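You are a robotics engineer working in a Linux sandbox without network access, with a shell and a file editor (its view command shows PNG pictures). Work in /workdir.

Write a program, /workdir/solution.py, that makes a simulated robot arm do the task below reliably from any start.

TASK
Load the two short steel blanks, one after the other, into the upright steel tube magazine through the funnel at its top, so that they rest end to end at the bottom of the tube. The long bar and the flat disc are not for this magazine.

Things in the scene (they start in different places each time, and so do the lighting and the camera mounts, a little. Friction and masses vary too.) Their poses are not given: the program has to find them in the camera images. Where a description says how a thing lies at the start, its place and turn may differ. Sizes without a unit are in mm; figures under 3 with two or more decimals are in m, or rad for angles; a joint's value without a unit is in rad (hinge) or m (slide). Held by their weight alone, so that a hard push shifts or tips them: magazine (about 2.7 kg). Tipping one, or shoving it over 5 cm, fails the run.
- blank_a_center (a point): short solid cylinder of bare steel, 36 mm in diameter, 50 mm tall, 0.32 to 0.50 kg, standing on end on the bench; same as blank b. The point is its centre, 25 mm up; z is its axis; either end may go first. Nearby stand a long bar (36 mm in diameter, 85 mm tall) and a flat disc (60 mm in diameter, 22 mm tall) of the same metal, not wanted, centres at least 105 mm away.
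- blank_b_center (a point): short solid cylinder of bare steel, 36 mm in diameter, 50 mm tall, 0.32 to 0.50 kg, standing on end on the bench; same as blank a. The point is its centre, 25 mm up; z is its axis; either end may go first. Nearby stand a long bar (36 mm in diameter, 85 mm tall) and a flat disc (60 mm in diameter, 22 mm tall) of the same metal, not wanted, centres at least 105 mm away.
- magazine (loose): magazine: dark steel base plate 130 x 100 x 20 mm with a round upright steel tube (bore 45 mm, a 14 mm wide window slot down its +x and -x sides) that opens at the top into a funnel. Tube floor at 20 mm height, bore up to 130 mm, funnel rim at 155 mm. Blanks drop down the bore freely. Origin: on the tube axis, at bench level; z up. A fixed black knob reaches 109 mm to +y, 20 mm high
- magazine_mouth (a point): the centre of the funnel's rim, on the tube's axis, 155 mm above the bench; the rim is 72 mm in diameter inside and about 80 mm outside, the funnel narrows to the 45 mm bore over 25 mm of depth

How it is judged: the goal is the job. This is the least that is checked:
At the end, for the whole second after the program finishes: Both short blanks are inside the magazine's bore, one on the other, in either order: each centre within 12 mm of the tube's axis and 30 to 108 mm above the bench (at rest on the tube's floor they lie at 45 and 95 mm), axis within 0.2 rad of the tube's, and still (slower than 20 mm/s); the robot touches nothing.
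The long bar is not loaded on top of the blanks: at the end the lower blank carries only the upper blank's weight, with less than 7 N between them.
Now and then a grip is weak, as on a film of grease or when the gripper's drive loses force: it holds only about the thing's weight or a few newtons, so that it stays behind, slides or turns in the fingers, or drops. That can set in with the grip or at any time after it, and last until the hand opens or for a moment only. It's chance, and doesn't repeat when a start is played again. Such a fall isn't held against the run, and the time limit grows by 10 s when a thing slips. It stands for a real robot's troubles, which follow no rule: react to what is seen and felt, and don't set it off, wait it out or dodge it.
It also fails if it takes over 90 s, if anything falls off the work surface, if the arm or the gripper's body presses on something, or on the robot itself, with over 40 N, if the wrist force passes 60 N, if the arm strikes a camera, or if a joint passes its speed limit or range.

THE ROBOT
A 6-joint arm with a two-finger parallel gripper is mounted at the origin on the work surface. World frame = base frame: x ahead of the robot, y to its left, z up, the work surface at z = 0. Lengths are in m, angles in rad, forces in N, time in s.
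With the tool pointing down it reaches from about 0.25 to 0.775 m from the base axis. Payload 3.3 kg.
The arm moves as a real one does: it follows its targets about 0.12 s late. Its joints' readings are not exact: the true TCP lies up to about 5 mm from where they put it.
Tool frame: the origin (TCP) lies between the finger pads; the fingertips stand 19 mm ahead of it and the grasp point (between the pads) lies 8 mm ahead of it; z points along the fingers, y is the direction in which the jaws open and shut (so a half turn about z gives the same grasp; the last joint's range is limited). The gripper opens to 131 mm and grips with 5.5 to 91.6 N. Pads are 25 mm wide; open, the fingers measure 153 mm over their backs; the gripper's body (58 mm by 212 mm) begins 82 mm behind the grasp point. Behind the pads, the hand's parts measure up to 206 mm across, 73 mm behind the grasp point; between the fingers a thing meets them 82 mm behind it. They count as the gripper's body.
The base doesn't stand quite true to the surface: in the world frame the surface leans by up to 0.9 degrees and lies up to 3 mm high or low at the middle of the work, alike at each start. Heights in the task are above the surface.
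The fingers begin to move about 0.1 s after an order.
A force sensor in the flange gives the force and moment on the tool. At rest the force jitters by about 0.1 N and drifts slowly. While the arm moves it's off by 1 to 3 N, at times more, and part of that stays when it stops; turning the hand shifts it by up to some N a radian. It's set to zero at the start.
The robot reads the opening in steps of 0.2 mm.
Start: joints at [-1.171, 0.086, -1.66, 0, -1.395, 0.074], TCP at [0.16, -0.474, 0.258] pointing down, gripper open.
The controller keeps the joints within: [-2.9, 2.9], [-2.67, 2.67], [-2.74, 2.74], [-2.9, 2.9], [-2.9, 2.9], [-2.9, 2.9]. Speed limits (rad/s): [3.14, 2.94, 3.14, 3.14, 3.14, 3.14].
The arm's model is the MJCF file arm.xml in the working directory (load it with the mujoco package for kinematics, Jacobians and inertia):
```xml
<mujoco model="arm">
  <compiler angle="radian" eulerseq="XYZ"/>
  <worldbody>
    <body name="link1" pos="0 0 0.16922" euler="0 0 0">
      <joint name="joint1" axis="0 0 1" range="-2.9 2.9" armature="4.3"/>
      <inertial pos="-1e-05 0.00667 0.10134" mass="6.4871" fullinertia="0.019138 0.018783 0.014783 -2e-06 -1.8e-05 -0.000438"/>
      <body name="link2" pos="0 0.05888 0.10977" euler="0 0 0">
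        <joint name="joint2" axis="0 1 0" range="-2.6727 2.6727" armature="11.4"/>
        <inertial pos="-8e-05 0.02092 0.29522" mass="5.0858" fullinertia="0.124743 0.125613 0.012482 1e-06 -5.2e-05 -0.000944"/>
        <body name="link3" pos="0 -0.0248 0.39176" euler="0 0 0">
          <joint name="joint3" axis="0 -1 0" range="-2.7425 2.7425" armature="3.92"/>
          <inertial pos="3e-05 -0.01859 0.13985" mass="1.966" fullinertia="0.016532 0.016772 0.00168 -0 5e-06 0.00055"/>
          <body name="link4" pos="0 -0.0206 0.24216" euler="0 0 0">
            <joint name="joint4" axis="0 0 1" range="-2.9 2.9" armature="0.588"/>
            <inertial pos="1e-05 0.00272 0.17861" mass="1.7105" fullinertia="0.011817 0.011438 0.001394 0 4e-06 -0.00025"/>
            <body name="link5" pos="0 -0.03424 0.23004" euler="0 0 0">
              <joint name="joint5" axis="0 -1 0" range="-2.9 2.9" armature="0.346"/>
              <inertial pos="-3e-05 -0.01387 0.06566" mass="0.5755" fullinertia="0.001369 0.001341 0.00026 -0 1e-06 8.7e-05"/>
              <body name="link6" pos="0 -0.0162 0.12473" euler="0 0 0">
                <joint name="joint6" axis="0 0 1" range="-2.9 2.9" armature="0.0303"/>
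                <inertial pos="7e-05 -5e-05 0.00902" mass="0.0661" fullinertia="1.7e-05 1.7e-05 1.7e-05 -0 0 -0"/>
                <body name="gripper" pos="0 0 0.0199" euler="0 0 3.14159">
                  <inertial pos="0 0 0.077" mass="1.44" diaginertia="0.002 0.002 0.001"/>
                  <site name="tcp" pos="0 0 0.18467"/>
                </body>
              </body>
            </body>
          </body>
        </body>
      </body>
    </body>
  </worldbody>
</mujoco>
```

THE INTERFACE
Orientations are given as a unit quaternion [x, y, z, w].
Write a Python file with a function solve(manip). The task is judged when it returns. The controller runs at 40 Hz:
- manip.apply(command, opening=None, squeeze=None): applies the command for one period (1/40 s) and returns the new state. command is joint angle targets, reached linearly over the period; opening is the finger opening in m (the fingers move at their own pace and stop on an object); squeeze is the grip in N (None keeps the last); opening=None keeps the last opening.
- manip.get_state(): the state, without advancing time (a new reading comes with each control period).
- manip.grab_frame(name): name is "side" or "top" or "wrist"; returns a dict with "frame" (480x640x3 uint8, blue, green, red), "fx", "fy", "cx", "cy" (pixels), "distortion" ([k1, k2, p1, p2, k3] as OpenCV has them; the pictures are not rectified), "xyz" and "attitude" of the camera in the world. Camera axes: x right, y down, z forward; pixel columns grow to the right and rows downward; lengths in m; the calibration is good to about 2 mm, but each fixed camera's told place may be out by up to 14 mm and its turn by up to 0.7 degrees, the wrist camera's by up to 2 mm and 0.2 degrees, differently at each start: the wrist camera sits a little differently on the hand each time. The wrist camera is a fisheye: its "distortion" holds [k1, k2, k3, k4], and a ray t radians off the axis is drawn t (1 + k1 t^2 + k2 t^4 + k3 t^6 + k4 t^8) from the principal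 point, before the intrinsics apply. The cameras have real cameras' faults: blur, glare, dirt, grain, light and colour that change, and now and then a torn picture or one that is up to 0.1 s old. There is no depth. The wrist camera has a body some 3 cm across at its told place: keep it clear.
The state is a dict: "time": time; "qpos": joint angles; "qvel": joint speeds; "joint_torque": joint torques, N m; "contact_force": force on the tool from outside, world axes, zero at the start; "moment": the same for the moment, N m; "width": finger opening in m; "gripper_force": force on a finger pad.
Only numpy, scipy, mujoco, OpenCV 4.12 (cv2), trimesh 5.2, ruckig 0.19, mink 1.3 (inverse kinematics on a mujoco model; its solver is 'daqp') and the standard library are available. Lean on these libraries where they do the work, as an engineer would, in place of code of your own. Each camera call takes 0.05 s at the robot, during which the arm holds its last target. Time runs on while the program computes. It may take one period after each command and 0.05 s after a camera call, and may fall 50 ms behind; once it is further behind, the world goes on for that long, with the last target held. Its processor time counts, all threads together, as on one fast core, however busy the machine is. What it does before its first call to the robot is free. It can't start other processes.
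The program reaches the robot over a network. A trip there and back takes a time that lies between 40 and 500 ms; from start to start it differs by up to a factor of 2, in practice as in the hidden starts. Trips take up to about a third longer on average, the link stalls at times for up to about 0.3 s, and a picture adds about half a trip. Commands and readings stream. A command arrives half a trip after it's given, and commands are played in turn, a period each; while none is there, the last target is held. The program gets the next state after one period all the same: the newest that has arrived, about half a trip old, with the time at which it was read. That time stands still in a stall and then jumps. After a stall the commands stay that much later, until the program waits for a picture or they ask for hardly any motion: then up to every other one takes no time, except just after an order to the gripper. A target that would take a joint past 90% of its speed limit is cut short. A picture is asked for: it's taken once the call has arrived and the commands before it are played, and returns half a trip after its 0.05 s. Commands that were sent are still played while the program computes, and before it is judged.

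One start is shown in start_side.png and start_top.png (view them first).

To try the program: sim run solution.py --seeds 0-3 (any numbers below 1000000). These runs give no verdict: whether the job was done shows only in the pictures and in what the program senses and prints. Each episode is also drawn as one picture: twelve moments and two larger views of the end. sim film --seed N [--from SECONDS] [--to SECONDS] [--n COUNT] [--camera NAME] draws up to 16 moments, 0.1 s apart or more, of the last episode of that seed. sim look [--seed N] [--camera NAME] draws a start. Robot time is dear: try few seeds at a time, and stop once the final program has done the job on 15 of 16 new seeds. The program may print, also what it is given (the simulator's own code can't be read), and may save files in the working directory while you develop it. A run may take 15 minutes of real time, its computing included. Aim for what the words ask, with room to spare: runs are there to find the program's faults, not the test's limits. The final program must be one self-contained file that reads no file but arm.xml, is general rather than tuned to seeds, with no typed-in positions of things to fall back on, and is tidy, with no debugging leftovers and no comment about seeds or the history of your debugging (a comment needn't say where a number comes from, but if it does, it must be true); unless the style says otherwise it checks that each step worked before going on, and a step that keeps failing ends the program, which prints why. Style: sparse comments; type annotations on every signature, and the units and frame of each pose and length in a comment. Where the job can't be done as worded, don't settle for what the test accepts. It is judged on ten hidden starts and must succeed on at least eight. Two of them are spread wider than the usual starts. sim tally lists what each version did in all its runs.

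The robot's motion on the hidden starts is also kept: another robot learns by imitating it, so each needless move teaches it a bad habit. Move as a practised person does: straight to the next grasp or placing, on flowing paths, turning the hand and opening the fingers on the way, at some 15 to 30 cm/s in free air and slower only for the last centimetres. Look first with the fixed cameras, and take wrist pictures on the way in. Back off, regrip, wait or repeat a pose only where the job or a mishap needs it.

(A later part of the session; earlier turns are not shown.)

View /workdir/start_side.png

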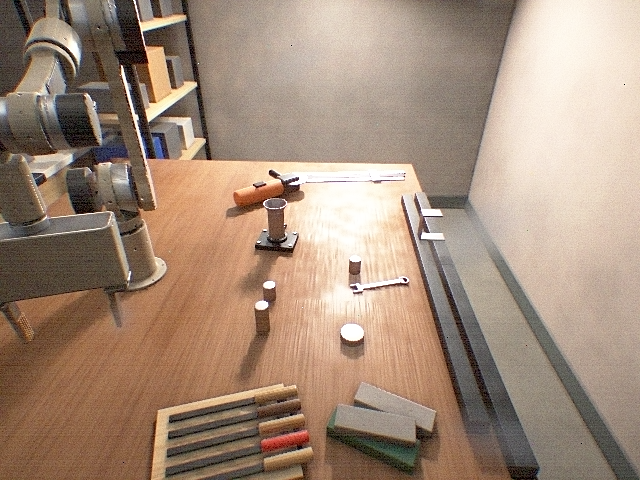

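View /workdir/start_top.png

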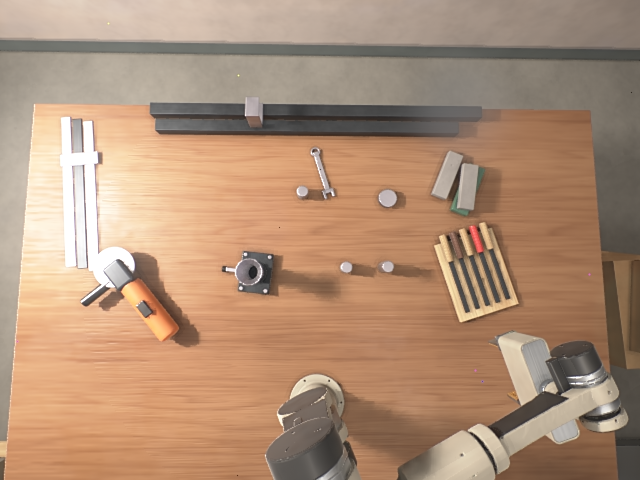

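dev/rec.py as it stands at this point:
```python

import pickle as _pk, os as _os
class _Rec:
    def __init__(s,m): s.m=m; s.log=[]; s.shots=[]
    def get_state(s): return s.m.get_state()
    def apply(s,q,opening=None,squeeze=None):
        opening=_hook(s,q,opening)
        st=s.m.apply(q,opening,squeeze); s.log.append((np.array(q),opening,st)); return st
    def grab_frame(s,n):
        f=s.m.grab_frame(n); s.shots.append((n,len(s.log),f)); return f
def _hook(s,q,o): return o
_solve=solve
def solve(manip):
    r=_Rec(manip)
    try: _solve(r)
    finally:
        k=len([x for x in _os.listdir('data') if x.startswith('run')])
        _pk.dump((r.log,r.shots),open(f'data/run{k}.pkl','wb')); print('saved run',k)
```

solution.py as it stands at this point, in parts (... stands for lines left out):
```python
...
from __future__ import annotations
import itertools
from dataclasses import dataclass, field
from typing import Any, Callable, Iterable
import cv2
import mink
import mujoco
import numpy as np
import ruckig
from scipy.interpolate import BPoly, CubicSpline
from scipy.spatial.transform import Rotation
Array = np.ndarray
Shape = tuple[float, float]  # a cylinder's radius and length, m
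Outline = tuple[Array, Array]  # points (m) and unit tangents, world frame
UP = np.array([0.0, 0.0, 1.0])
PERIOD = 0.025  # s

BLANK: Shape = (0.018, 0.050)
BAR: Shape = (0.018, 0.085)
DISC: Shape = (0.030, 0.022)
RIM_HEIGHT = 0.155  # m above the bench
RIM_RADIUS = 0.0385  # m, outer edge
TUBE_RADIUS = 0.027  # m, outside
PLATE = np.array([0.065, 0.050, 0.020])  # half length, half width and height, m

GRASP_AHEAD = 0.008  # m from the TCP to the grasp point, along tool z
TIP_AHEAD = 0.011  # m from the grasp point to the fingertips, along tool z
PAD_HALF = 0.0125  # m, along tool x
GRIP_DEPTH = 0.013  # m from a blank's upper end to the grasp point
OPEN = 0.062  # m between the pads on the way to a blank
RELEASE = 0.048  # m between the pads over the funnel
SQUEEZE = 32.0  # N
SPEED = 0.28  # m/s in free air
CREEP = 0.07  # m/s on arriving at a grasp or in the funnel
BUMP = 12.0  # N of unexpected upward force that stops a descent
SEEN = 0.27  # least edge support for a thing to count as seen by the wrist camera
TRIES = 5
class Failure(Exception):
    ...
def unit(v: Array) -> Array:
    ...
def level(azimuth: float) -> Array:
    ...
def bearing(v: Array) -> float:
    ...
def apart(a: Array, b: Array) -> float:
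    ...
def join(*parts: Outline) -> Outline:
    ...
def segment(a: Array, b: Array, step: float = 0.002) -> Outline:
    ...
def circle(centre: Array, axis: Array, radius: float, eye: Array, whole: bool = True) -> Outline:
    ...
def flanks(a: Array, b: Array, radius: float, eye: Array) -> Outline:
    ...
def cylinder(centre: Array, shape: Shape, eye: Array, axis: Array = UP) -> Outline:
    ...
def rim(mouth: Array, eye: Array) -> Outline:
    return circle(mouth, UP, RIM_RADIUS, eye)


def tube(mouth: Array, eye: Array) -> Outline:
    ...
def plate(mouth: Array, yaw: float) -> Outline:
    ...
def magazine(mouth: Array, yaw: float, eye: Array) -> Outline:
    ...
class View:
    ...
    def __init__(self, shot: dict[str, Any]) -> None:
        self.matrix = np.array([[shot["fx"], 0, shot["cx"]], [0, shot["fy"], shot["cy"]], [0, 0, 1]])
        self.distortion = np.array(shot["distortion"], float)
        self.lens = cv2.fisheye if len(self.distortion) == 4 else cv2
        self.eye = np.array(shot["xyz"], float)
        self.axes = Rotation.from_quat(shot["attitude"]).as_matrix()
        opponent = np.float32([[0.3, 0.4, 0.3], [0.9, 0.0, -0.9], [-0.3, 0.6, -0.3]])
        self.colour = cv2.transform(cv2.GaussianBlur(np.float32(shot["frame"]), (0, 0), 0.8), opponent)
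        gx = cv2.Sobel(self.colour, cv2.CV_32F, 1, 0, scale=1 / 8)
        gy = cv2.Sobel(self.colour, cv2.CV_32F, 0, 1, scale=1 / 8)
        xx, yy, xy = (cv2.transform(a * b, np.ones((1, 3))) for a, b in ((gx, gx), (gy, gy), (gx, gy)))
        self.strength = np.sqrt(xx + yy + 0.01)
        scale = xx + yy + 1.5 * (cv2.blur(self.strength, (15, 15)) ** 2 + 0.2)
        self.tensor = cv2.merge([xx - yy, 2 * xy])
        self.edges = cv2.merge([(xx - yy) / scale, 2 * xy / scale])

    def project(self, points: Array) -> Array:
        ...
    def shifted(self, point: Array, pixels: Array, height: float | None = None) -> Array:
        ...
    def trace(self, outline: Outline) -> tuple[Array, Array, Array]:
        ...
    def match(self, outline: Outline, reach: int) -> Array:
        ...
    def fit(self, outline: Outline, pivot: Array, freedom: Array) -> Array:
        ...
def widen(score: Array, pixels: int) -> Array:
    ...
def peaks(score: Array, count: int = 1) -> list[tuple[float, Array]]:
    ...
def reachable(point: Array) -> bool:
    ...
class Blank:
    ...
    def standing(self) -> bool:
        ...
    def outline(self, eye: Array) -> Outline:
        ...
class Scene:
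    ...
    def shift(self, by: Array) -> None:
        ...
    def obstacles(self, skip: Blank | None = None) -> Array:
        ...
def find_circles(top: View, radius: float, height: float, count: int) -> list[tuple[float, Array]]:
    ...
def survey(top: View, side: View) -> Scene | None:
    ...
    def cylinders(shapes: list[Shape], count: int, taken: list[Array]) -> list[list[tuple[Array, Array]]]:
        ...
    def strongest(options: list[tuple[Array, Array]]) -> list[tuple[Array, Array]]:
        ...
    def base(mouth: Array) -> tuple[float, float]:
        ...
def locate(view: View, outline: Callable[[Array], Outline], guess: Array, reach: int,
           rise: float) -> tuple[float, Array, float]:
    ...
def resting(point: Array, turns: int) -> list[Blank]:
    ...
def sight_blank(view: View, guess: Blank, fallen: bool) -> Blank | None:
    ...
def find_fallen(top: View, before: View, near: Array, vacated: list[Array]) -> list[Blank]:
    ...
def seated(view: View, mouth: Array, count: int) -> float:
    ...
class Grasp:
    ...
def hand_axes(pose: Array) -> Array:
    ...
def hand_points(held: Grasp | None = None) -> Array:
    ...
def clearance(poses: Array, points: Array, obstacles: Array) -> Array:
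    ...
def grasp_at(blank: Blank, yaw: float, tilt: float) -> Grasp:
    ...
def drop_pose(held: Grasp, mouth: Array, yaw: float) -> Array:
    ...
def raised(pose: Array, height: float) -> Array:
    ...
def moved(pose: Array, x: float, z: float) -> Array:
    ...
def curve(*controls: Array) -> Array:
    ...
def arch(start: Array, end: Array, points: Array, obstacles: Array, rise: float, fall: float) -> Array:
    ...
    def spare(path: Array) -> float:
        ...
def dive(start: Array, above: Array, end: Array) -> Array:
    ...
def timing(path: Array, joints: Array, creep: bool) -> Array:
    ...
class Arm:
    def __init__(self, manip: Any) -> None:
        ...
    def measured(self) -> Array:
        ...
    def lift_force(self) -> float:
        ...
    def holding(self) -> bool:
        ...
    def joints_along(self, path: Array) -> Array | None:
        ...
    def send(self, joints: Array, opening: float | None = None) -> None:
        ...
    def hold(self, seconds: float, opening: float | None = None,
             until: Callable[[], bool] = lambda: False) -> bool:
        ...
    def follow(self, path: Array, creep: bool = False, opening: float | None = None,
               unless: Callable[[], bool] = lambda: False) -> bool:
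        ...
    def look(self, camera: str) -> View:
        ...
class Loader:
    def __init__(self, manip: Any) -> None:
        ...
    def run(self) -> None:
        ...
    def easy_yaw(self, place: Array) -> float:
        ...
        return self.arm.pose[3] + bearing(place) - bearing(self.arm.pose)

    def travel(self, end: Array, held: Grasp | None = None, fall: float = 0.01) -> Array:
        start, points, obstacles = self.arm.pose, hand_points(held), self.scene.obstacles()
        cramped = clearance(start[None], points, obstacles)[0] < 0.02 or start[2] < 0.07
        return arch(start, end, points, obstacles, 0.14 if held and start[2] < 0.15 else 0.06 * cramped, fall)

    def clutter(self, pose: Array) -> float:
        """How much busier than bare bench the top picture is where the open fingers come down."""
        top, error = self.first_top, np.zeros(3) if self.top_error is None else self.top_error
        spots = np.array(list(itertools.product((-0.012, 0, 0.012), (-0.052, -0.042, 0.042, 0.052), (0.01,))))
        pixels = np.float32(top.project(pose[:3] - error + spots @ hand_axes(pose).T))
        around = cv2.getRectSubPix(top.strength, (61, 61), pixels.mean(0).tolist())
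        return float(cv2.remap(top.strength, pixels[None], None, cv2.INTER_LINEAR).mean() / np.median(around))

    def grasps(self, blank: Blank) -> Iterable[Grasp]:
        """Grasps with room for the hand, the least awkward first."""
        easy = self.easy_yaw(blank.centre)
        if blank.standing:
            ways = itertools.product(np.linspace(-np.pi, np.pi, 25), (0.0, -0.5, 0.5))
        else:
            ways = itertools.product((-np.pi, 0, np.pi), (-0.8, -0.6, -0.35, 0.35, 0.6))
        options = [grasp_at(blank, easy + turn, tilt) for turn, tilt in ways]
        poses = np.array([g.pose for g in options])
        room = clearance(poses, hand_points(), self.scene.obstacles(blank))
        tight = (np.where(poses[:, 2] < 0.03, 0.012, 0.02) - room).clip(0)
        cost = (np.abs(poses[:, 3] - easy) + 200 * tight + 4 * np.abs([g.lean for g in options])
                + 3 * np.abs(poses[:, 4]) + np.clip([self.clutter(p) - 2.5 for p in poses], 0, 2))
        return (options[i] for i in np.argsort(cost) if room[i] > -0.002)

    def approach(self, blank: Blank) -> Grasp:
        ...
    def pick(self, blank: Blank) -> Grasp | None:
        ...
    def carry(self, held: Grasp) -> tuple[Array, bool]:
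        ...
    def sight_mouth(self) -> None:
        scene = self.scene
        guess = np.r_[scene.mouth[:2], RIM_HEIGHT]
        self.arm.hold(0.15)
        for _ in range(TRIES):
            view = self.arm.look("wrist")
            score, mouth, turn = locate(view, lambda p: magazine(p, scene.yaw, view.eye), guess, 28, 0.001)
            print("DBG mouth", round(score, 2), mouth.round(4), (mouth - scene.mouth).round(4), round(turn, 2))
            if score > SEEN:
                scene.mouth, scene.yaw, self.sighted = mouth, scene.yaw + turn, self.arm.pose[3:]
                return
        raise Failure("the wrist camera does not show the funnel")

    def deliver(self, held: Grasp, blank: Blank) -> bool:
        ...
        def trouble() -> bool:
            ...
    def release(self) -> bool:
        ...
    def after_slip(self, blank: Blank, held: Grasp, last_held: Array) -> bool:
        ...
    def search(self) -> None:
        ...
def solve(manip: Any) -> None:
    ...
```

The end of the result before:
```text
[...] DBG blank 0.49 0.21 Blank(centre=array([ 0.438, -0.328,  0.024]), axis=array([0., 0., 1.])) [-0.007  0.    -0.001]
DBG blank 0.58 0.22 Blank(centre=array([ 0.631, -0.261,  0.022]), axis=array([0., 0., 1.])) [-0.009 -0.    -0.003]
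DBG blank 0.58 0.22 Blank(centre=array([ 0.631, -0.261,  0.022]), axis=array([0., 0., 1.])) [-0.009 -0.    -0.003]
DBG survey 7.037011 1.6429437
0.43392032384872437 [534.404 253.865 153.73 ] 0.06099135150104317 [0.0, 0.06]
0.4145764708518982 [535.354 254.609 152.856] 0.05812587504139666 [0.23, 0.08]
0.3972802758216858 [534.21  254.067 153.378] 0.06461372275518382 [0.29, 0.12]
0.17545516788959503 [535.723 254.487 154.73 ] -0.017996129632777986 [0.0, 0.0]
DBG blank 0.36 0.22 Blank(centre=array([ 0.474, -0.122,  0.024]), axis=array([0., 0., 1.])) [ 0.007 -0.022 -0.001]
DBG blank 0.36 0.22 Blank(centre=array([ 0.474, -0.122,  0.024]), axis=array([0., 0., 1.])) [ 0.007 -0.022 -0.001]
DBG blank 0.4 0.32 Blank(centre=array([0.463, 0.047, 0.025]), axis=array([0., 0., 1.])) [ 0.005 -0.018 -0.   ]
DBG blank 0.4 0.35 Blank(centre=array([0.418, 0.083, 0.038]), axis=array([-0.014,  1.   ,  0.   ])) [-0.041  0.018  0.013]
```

```bash
cd /workdir; python - <<'E'
s=open('solution.py').read()
a=s.index("    def clutter("); b=s.index("    def grasps(")
s=s[:a]+s[b:]
s=s.replace(" + np.clip([self.clutter(p) - 2.5 for p in poses], 0, 2))",")")
s=s.replace('''        self.strength = np.sqrt(xx + yy + 0.01)
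        scale = xx + yy + 1.5 * (cv2.blur(self.strength, (15, 15)) ** 2 + 0.2)''','''        scale = xx + yy + 1.5 * (cv2.blur(np.sqrt(xx + yy), (15, 15)) ** 2 + 0.2)''')
s=s.replace("RIM_RADIUS = 0.0385","RIM_RADIUS = 0.039").replace("return circle(mouth, UP, RIM_RADIUS, eye)","return circle(mouth - 0.002 * UP, UP, RIM_RADIUS, eye)")
s=s.replace("guess, 28, 0.001)","guess, 28, 0.0012)")
open('solution.py','w').write(s)
r=open('dev/rec.py').read()
r=r.replace("k=len([x for x in _os.listdir('data') if x.startswith('run')])","k=len([x for x in _os.listdir('data') if x.startswith('run')])")
open('dev/rec.py','w').write(r)
E
cat > dev/drop.py <<'E'

_D={'n':0,'grips':0,'t':None}
def _hook(s,q,o):
    if 'rng' not in _D:
        _D['rng']=np.random.default_rng(int(abs(s.shots[0][2]['xyz'][0])*1e6)); _D['which']=int(_D['rng'].integers(1,3)); _D['at']=int(_D['rng'].integers(*_RANGE))
    if o==0.0 and _D['t'] is None and (not s.log or s.log[-1][1]!=0.0):
        _D['grips']+=1
        if _D['grips']==_D['which']: _D['t']=len(s.log)+18+_D['at']
    if _D['t'] is not None:
        d=len(s.log)-_D['t']
        if d==0: print('FORCED DROP',_D['which'],_D['at']); return 0.039
        if d==7: return 0.0
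    return o
E
(cat solution.py dev/rec.py dev/drop.py; echo "_RANGE=(8,50)") > dev/try.py; time sim run dev/try.py --seeds 2-5
```

```text
seed 2: ran (29.96 s, 0.3 s of it while the program computed)
  peaks (forces smoothed over 0.04 s; joint_speed as a share of its limit): {'wrist_N': 6.98, 'joint_speed': 0.2}
  printed:
    DBG survey 6.9495482 1.599067
    DBG blank 0.56 0.25 Blank(centre=array([ 0.53633206, -0.18227237,  0.0240116 ]), axis=array([0., 0., 1.])) [-0.0162 -0.0013 -0.001 ]
    FORCED DROP 1 13
    the blank slipped out near [ 0.532 -0.152  0.098]
    DBG fallen [(0.65, [0.54, -0.177, 0.025], [0.0, 0.0, 1.0]), (0.59, [0.649, -0.064, 0.025], [0.0, 0.0, 1.0]), (0.33, [0.528, -0.237, 0.025], [0.0, 0.0, 1.0]), (0.22, [1.184, 0.857, 0.025], [0.0, 0.0, 1.0])]
    DBG blank 0.53 0.25 Blank(centre=array([ 0.52265653, -0.17518193,  0.02442126]), axis=array([0., 0., 1.])) [-0.0011  0.0032 -0.0006]
    DBG mouth 0.5 [0.5149 0.2707 0.1521] [ 0.0001 -0.0009 -0.0029] 0.01
    DBG release 4.6 0.34
    blank 1 is loaded
    DBG blank 0.58 0.23 Blank(centre=array([ 0.6286289 , -0.06367871,  0.0241361 ]), axis=array([0., 0., 1.])) [-0.0014 -0.0023 -0.0009]
    DBG mouth 0.51 [0.5148 0.27   0.1526] [-0.0001 -0.0007  0.0005] 0.04
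    DBG release 4.8 0.52
    blank 2 is loaded
    saved run 3
seed 3: ran (27.02 s, 0.33 s of it while the program computed)
  peaks (forces smoothed over 0.04 s; joint_speed as a share of its limit): {'wrist_N': 7.09, 'joint_speed': 0.23}
  printed:
    DBG survey 6.7031813 1.69927
    DBG blank 0.49 0.25 Blank(centre=array([ 0.54727206, -0.28491191,  0.02440608]), axis=array([0., 0., 1.])) [-0.0052  0.0104 -0.0006]
    FORCED DROP 1 43
    the blank slipped out near [ 0.476 -0.045  0.186]
    DBG fallen [(0.73, [0.476, 0.015, 0.025], [0.0, 0.0, 1.0]), (0.66, [0.484, -0.08, 0.025], [0.0, 0.0, 1.0]), (0.36, [0.479, -0.123, 0.018], [0.0, 1.0, 0.0]), (0.22, [0.519, -0.146, 0.018], [-1.0, 0.3, 0.0])]
    DBG blank 0.45 0.24 Blank(centre=array([ 0.47879568, -0.06814398,  0.02392642]), axis=array([0., 0., 1.])) [-0.0003  0.001  -0.0011]
    DBG mouth 0.56 [0.4197 0.2358 0.1507] [ 0.0003  0.0015 -0.0043] -0.01
    DBG release 3.5 0.09
    blank 1 is loaded
    DBG blank 0.52 0.28 Blank(centre=array([0.46903954, 0.02409752, 0.02381184]), axis=array([0., 0., 1.])) [-0.0001 -0.0015 -0.0012]
    DBG release 4.5 0.41
    blank 2 is loaded
    saved run 2
seed 4: ran (31.72 s, 0.41 s of it while the program computed)
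  peaks (forces smoothed over 0.04 s; joint_speed as a share of its limit): {'wrist_N': 7.59, 'joint_speed': 0.22}
  printed:
    DBG survey 6.9784536 1.5533972
    DBG blank 0.51 0.22 Blank(centre=array([ 0.49410555, -0.06101007,  0.02420624]), axis=array([0., 0., 1.])) [ 0.0059 -0.0054 -0.0008]
    DBG mouth 0.39 [0.6352 0.2763 0.1539] [-0.0022  0.0068 -0.0011] -0.01
    DBG release 5.2 0.27
    blank 1 is loaded
    DBG blank 0.51 0.24 Blank(centre=array([0.659571  , 0.05795683, 0.02450159]), axis=array([0., 0., 1.])) [ 0.0033  0.0026 -0.0005]
    FORCED DROP 2 30
    the blank slipped out near [0.636 0.154 0.197]
    DBG fallen [(0.5, [0.634, 0.135, 0.025], [0.0, 0.0, 1.0]), (0.23, [0.635, 0.083, 0.018], [0.0, 1.0, 0.0]), (0.21, [0.7, 0.053, 0.018], [1.0, 0.0, 0.0]), (0.2, [0.672, -0.017, 0.018], [1.0, 0.0, 0.0])]
    DBG blank 0.51 0.29 Blank(centre=array([0.63859049, 0.13447158, 0.02395848]), axis=array([0., 0., 1.])) [-0.0015  0.0045 -0.001 ]
    DBG mouth 0.46 [0.6343 0.2766 0.1529] [-0.001   0.0003 -0.001 ] 0.02
    DBG release 3.6 0.56
    blank 2 is loaded
    saved run 5
seed 5: ran (27.83 s, 0.42 s of it while the program computed)
  peaks (forces smoothed over 0.04 s; joint_speed as a share of its limit): {'wrist_N': 7.35, 'joint_speed': 0.23}
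  printed:
    DBG survey 7.0990644 1.5639445
    DBG blank 0.47 0.25 Blank(centre=array([ 0.48273353, -0.2189747 ,  0.02438463]), axis=array([0., 0., 1.])) [ 0.0003 -0.0026 -0.0006]
    FORCED DROP 1 36
    the blank slipped out near [ 0.478 -0.02   0.186]
    DBG fallen [(0.75, [0.544, -0.109, 0.025], [0.0, 0.0, 1.0]), (0.65, [0.481, -0.036, 0.025], [0.0, 0.0, 1.0]), (0.47, [0.441, -0.077, 0.025], [0.0, 0.0, 1.0]), (0.26, [0.076, -0.602, 0.018], [-0.9, 0.5, 0.0])]
    DBG blank 0.37 0.29 Blank(centre=array([ 0.54126275, -0.10882103,  0.02453001]), axis=array([0., 0., 1.])) [-0.001   0.0012 -0.0005]
    DBG mouth 0.42 [0.499  0.2043 0.1546] [-0.003   0.0061 -0.0004] 0.01
    DBG release 4.5 0.0
    blank 1 is loaded
    DBG blank 0.38 0.27 Blank(centre=array([ 0.47784706, -0.0378951 ,  0.02429786]), axis=array([0., 0., 1.])) [-0.0032  0.0012 -0.0007]
    DBG mouth 0.39 [0.4992 0.2047 0.1553] [0.0002 0.0004 0.0007] 0.0
    DBG release 3.5 0.31
    blank 2 is loaded
    saved run 4
seed 2 drawn, picture: /workdir/pics/film_22_2.png
seed 3 drawn, picture: /workdir/pics/film_22_3.png
seed 4 drawn, picture: /workdir/pics/film_22_4.png
seed 5 drawn, picture: /workdir/pics/film_22_5.png
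4 run

real	2m3.155s
user	0m0.083s
sys	0m0.017s
```

```bash
cd /workdir; cat solution.py dev/rec.py > dev/try.py; sim run dev/try.py --seeds 6-13 | cut -c1-200
cat > dev/lay.py <<'E'

_deliver=Loader.deliver
_S={}
def _lay(self,held,blank):
    if _S: return _deliver(self,held,blank)
    _S['x']=1; arm=self.arm
    rng=np.random.default_rng(int(abs(self.first_top.eye[0])*1e6))
    while True:
        p=np.array([rng.uniform(.33,.66),rng.uniform(-.25,.3),rng.uniform(.07,.12),0,rng.choice([-1.1,1.1])]); p[3]=self.easy_yaw(p)+rng.uniform(-2,2)
        ob=self.scene.obstacles()
        if (np.linalg.norm(ob[:,:2]-p[:2],axis=1)-ob[:,2]).min()<0.06 or clearance(p[None],hand_points(held),ob)[0]<0.03: continue
        path=self.travel(p,held)
        if arm.joints_along(path) is not None: break
    arm.follow(path); arm.hold(0.3); arm.hold(0.5,0.06); print('LAID',p.round(3))
    arm.follow(curve(arm.pose,raised(arm.pose,.1)))
    return self.after_slip(blank,held,p+[0,0,.1,0,0])
Loader.deliver=_lay
E
cat solution.py dev/rec.py dev/lay.py > dev/try.py; sim run dev/try.py --seeds 14-17 | cut -c1-250
```

```text
seed 6: ran (17.74 s, 0.08 s of it while the program computed)
  peaks (forces smoothed over 0.04 s; joint_speed as a share of its limit): {'wrist_N': 7.55, 'joint_speed': 0.29}
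  printed:
    DBG survey 7.2806106 1.5877277
    DBG blank 0.46 0.2 Blank(centre=array([ 0.59358186, -0.12059887,  0.02334846]), axis=array([0., 0., 1.])) [-0.0002  0.0058 -0.0017]
    DBG mouth 0.53 [0.6266 0.1574 0.1517] [ 0.0006 -0.0022 -0.0033] -0.02
    DBG release 4.6 0.59
    blank 1 is loaded
    DBG blank 0.57 0.19 Blank(centre=array([0.59550986, 0.02430259, 0.02199722]), axis=array([0., 0., 1.])) [ 0.0011 -0.0022 -0.003 ]
    DBG release 3.9 0.41
    blank 2 is loaded
    saved run 7
seed 7: ran (24.73 s, 0.07 s of it while the program computed)
  peaks (forces smoothed over 0.04 s; joint_speed as a share of its limit): {'wrist_N': 7.34, 'joint_speed': 0.18}
  printed:
    DBG survey 6.462631 1.3459978
    DBG blank 0.48 0.21 Blank(centre=array([ 0.51742032, -0.18786923,  0.02435429]), axis=array([0., 0., 1.])) [-0.0027  0.0009 -0.0006]
    DBG mouth 0.48 [0.4244 0.3355 0.151 ] [ 0.0005  0.0044 -0.004 ] -0.03
    DBG release 5.0 0.21
    blank 1 is loaded
    DBG blank 0.52 0.22 Blank(centre=array([ 0.48215898, -0.10254994,  0.02439131]), axis=array([0., 0., 1.])) [-0.001   0.0011 -0.0006]
    the blank slipped out near [ 0.476 -0.098  0.053]
    DBG blank 0.51 0.22 Blank(centre=array([ 0.48234705, -0.09830241,  0.0243254 ]), axis=array([0., 0., 1.])) [ 0.0002  0.0042 -0.0001]
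    DBG mouth 0.51 [0.4245 0.3352 0.1512] [ 0.0001 -0.0003  0.0002] -0.01
    DBG release 3.8 0.53
    blank 2 is loaded
    saved run 9
seed 8: ran (19.76 s, 0.08 s of it while the program computed)
  peaks (forces smoothed over 0.04 s; joint_speed as a share of its limit): {'wrist_N': 6.41, 'joint_speed': 0.21}
  printed:
    DBG survey 7.2994823 1.676351
    DBG blank 0.61 0.28 Blank(centre=array([ 0.34340371, -0.27357118,  0.0237957 ]), axis=array([0., 0., 1.])) [-0.0028  0.01   -0.0012]
    DBG mouth 0.59 [0.4696 0.2581 0.1519] [-0.0061 -0.0016 -0.0031] 0.0
    DBG release 4.3 0.34
    blank 1 is loaded
    DBG blank 0.58 0.3 Blank(centre=array([ 0.55314688, -0.16118571,  0.02299438]), axis=array([0., 0., 1.])) [-0.0009 -0.0001 -0.002 ]
    DBG release 4.0 0.45
    blank 2 is loaded
    saved run 8
seed 9: ran (17.48 s, 0.08 s of it while the program computed)
  peaks (forces smoothed over 0.04 s; joint_speed as a share of its limit): {'wrist_N': 7.16, 'joint_speed': 0.18}
  printed:
    DBG survey 7.140273 1.5625331
    DBG blank 0.59 0.25 Blank(centre=array([ 0.47856428, -0.14167279,  0.02252678]), axis=array([0., 0., 1.])) [-0.0171 -0.0048 -0.0025]
    DBG mouth 0.49 [0.4909 0.1183 0.1514] [-0.0004 -0.0007 -0.0036] 0.06
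    DBG release 3.8 0.17
    blank 1 is loaded
    DBG blank 0.58 0.26 Blank(centre=array([ 0.59229537, -0.13888741,  0.02430836]), axis=array([0., 0., 1.])) [-0.0003 -0.0018 -0.0007]
    DBG release 4.5 0.46
    blank 2 is loaded
    saved run 6
seed 10: ran (17.62 s, 0.09 s of it while the program computed)
  peaks (forces smoothed over 0.04 s; joint_speed as a share of its limit): {'wrist_N': 6.83, 'joint_speed': 0.18}
  printed:
    DBG survey 7.21227 1.6375692
    DBG blank 0.53 0.27 Blank(centre=array([ 0.39379835, -0.28764691,  0.02413149]), axis=array([0., 0., 1.])) [-0.0012 -0.0021 -0.0009]
    DBG mouth 0.42 [0.5045 0.1653 0.1537] [-0.0037  0.0032 -0.0013] -0.05
    DBG release 4.1 0.37
    blank 1 is loaded
    DBG blank 0.53 0.27 Blank(centre=array([5.26920718e-01, 1.50275819e-04, 2.41302181e-02]), axis=array([0., 0., 1.])) [-0.0013  0.0013 -0.0009]
    DBG release 5.5 0.41
    blank 2 is loaded
    saved run 10
seed 11: ran (21.63 s, 0.08 s of it while the program computed)
  peaks (forces smoothed over 0.04 s; joint_speed as a share of its limit): {'wrist_N': 7.83, 'joint_speed': 0.21}
  printed:
    DBG survey 7.2057996 1.3979019
    DBG blank 0.52 0.24 Blank(centre=array([ 0.39989083, -0.32873267,  0.02408653]), axis=array([0., 0., 1.])) [ 0.0096  0.002  -0.0009]
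    DBG mouth 0.58 [0.4029 0.3034 0.1508] [ 0.0046 -0.0047 -0.0042] -0.01
    DBG release 3.6 0.46
    blank 1 is loaded
    DBG blank 0.63 0.23 Blank(centre=array([ 0.61101021, -0.12711536,  0.02385073]), axis=array([0., 0., 1.])) [ 0.0002 -0.0037 -0.0011]
    DBG mouth 0.59 [0.4029 0.3033 0.1511] [ 0.     -0.0002  0.0003] -0.0
    DBG release 4.5 0.54
    blank 2 is loaded
    saved run 12
seed 12: ran (20.78 s, 0.08 s of it while the program computed)
  peaks (forces smoothed over 0.04 s; joint_speed as a share of its limit): {'wrist_N': 7.28, 'joint_speed': 0.18}
  printed:
    DBG survey 7.2996044 1.5585334
    DBG blank 0.39 0.27 Blank(centre=array([ 0.54698768, -0.14854154,  0.02419135]), axis=array([0., 0., 1.])) [-0.0032 -0.0092 -0.0008]
    DBG mouth 0.47 [0.4725 0.2208 0.1528] [-0.0014  0.0037 -0.0022] 0.0
    DBG release 4.7 0.01
    blank 1 is loaded
    DBG blank 0.43 0.26 Blank(centre=array([ 0.64462299, -0.1297932 ,  0.02400136]), axis=array([0., 0., 1.])) [ 0.0004  0.0007 -0.001 ]
    DBG mouth 0.4 [0.4728 0.2201 0.1532] [ 0.0003 -0.0006  0.0004] -0.03
    DBG release 3.8 0.21
    blank 2 is loaded
    saved run 11
seed 13: ran (17.76 s, 0.08 s of it while the program computed)
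  peaks (forces smoothed over 0.04 s; joint_speed as a share of its limit): {'wrist_N': 6.98, 'joint_speed': 0.19}
  printed:
    DBG survey 7.0487413 1.4425192
    DBG blank 0.61 0.25 Blank(centre=array([ 0.6201784 , -0.34553251,  0.02389517]), axis=array([0., 0., 1.])) [-0.0163 -0.0091 -0.0011]
    DBG mouth 0.56 [0.5352 0.1497 0.1512] [ 0.0035  0.0006 -0.0038] -0.04
    DBG release 4.5 0.12
    blank 1 is loaded
    DBG blank 0.61 0.29 Blank(centre=array([0.63936456, 0.02755425, 0.02392221]), axis=array([0., 0., 1.])) [-0.0024  0.0005 -0.0011]
    DBG release 3.4 0.6
    blank 2 is loaded
    saved run 13
seed 6 drawn, picture: /workdir/pics/film_30_6.png
seed 7 drawn, picture: /workdir/pics/film_30_7.png
seed 8 drawn, picture: /workdir/pics/film_30_8.png
seed 9 drawn, picture: /workdir/pics/film_30_9.png
seed 10 drawn, picture: /workdir/pics/film_30_10.png
seed 11 drawn, picture: /workdir/pics/film_30_11.png
seed 12 drawn, picture: /workdir/pics/film_30_12.png
seed 13 drawn, picture: /workdir/pics/film_30_13.png
8 run
seed 14: ran (30.77 s, 0.35 s of it while the program computed)
  peaks (forces smoothed over 0.04 s; joint_speed as a share of its limit): {'wrist_N': 7.64, 'joint_speed': 0.61}
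  printed:
    DBG survey 7.1781054 1.5450162
    DBG blank 0.56 0.35 Blank(centre=array([ 0.56782748, -0.14414474,  0.02379457]), axis=array([0., 0., 1.])) [-0.0021 -0.0115 -0.0012]
    LAID [ 0.545 -0.165  0.108 -1.233 -1.1  ]
    the blank slipped out near [ 0.545 -0.165  0.208]
    DBG fallen [(0.72, [0.679, -0.146, 0.025], [0.0, 0.0, 1.0]), (0.64, [0.532, -0.106, 0.025], [0.0, 0.0, 1.0]), (0.39, [0.5, -0.149, 0.025], [0.0, 0.0, 1.0]), (0.3, [0.753, -0.113, 0.018], [1.0, 0.0, 0.0])]
    DBG blank 0.6 0.26 Blank(centre=array([ 0.52545724, -0.11463799,  0.02352746]), axis=array([0., 0., 1.])) [-0.0044  0.0029 -0.0015]
    DBG mouth 0.52 [0.5353 0.2534 0.151 ] [-0.001   0.0005 -0.004 ] 0.05
    DBG release 1.2 0.46
    blank 1 is loaded
    DBG blank 0.54 0.2 Blank(centre=array([ 0.67040765, -0.15572949,  0.02432142]), axis=array([0., 0., 1.])) [-0.0017 -0.0038 -0.0007]
    DBG release 5.0 0.38
    blank 2 is loaded
    saved run 14
seed 15: ran (34.32 s, 0.4 s of it while the program computed)
  peaks (forces smoothed over 0.04 s; joint_speed as a share of its limit): {'wrist_N': 7.1, 'joint_speed': 0.31}
  printed:
    DBG survey 7.362812 1.5671668
    DBG blank 0.63 0.28 Blank(centre=array([ 0.41196087, -0.07234189,  0.02379741]), axis=array([0., 0., 1.])) [-0.007  -0.0027 -0.0012]
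    LAID [0.347 0.263 0.108 1.675 1.1  ]
    the blank slipped out near [0.347 0.263 0.208]
    DBG fallen [(0.76, [0.592, -0.113, 0.025], [0.0, 0.0, 1.0]), (0.76, [0.345, 0.319, 0.025], [0.0, 0.0, 1.0]), (0.47, [0.308, 0.288, 0.025], [0.0, 0.0, 1.0]), (0.31, [0.323, 0.252, 0.018], [-0.3, 1.0, 0.0])]
    DBG blank 0.62 0.26 Blank(centre=array([ 0.58267364, -0.11511554,  0.0236159 ]), axis=array([0., 0., 1.])) [ 0.0023  0.0008 -0.0014]
    the blank slipped out near [ 0.577 -0.113  0.047]
    DBG blank 0.63 0.26 Blank(centre=array([ 0.58120714, -0.1115863 ,  0.02336813]), axis=array([0., 0., 1.])) [-0.0015  0.0035 -0.0002]
    DBG mouth 0.49 [0.5172 0.1367 0.1521] [ 0.0031  0.0012 -0.0029] 0.04
    DBG release 4.4 0.38
    blank 1 is loaded
    DBG blank 0.66 0.35 Blank(centre=array([0.339748  , 0.30636556, 0.02285366]), axis=array([0., 0., 1.])) [ 0.0013 -0.0101 -0.0021]
    DBG release 4.6 0.48
    blank 2 is loaded
    saved run 17
seed 16: ran (33.29 s, 0.39 s of it while the program computed)
  peaks (forces smoothed over 0.04 s; joint_speed as a share of its limit): {'wrist_N': 26.05, 'joint_speed': 0.57}
  printed:
    DBG survey 6.791626 1.32302
    DBG blank 0.57 0.3 Blank(centre=array([ 0.64352278, -0.26485287,  0.02393225]), axis=array([0., 0., 1.])) [ 0.004   0.0141 -0.0011]
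    LAID [ 0.624  0.235  0.109 -0.712  1.1  ]
    the blank slipped out near [0.624 0.235 0.209]
    DBG fallen [(0.61, [0.497, -0.055, 0.025], [0.0, 0.0, 1.0]), (0.39, [0.607, 0.201, 0.018], [-0.9, 0.5, 0.0]), (0.23, [0.652, 0.248, 0.018], [0.7, 0.7, 0.0]), (0.22, [0.495, -0.01, 0.018], [0.0, 1.0, 0.0])]
    DBG blank 0.56 0.22 Blank(centre=array([ 0.49859482, -0.04070182,  0.02398609]), axis=array([0., 0., 1.])) [-0.001  -0.0029 -0.001 ]
    DBG mouth 0.53 [0.4162 0.3058 0.1514] [-0.0023 -0.005  -0.0036] -0.05
    DBG release 4.2 0.38
    blank 1 is loaded
    DBG blank 0.45 0.28 Blank(centre=array([0.62233902, 0.22884908, 0.01671175]), axis=array([-0.75006426,  0.66136496,  0.        ])) [ 0.0115  0.014  -0.0013]
    DBG mouth 0.49 [0.4067 0.3215 0.1538] [-0.0095  0.0157  0.0024] 0.03
    DBG release 4.2 0.24
    blank 2 is loaded
    saved run 16
seed 17: ran (30.59 s, 0.41 s of it while the program computed)
  peaks (forces smoothed over 0.04 s; joint_speed as a share of its limit): {'wrist_N': 6.28, 'joint_speed': 0.55}
  printed:
    DBG survey 7.1149807 1.7193125
    DBG blank 0.41 0.26 Blank(centre=array([ 0.54472766, -0.17916532,  0.0246774 ]), axis=array([0., 0., 1.])) [ 0.0116 -0.0124 -0.0003]
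    LAID [ 0.363  0.078  0.105  1.151 -1.1  ]
    the blank slipped out near [0.363 0.078 0.205]
    DBG fallen [(0.62, [0.456, -0.031, 0.025], [0.0, 0.0, 1.0]), (0.59, [0.331, 0.053, 0.025], [0.0, 0.0, 1.0]), (0.45, [0.342, 0.015, 0.018], [-0.3, 1.0, 0.0]), (0.27, [0.046, -0.602, 0.018], [-0.9, 0.5, 0.0])]
    DBG blank 0.49 0.19 Blank(centre=array([ 0.46966117, -0.04552108,  0.02429162]), axis=array([0., 0., 1.])) [-0.0002 -0.0012 -0.0007]
    DBG mouth 0.39 [0.614  0.2074 0.1519] [ 0.0015  0.0042 -0.0031] -0.03
    DBG release 3.6 0.35
    blank 1 is loaded
    DBG blank 0.54 0.23 Blank(centre=array([0.34406741, 0.0399061 , 0.02246265]), axis=array([0., 0., 1.])) [ 0.0018 -0.0008 -0.0025]
    DBG release 3.8 0.37
    blank 2 is loaded
    saved run 15
seed 14 drawn, picture: /workdir/pics/film_34_14.png
seed 15 drawn, picture: /workdir/pics/film_34_15.png
seed 16 drawn, picture: /workdir/pics/film_34_16.png
seed 17 drawn, picture: /workdir/pics/film_34_17.png
4 run
```

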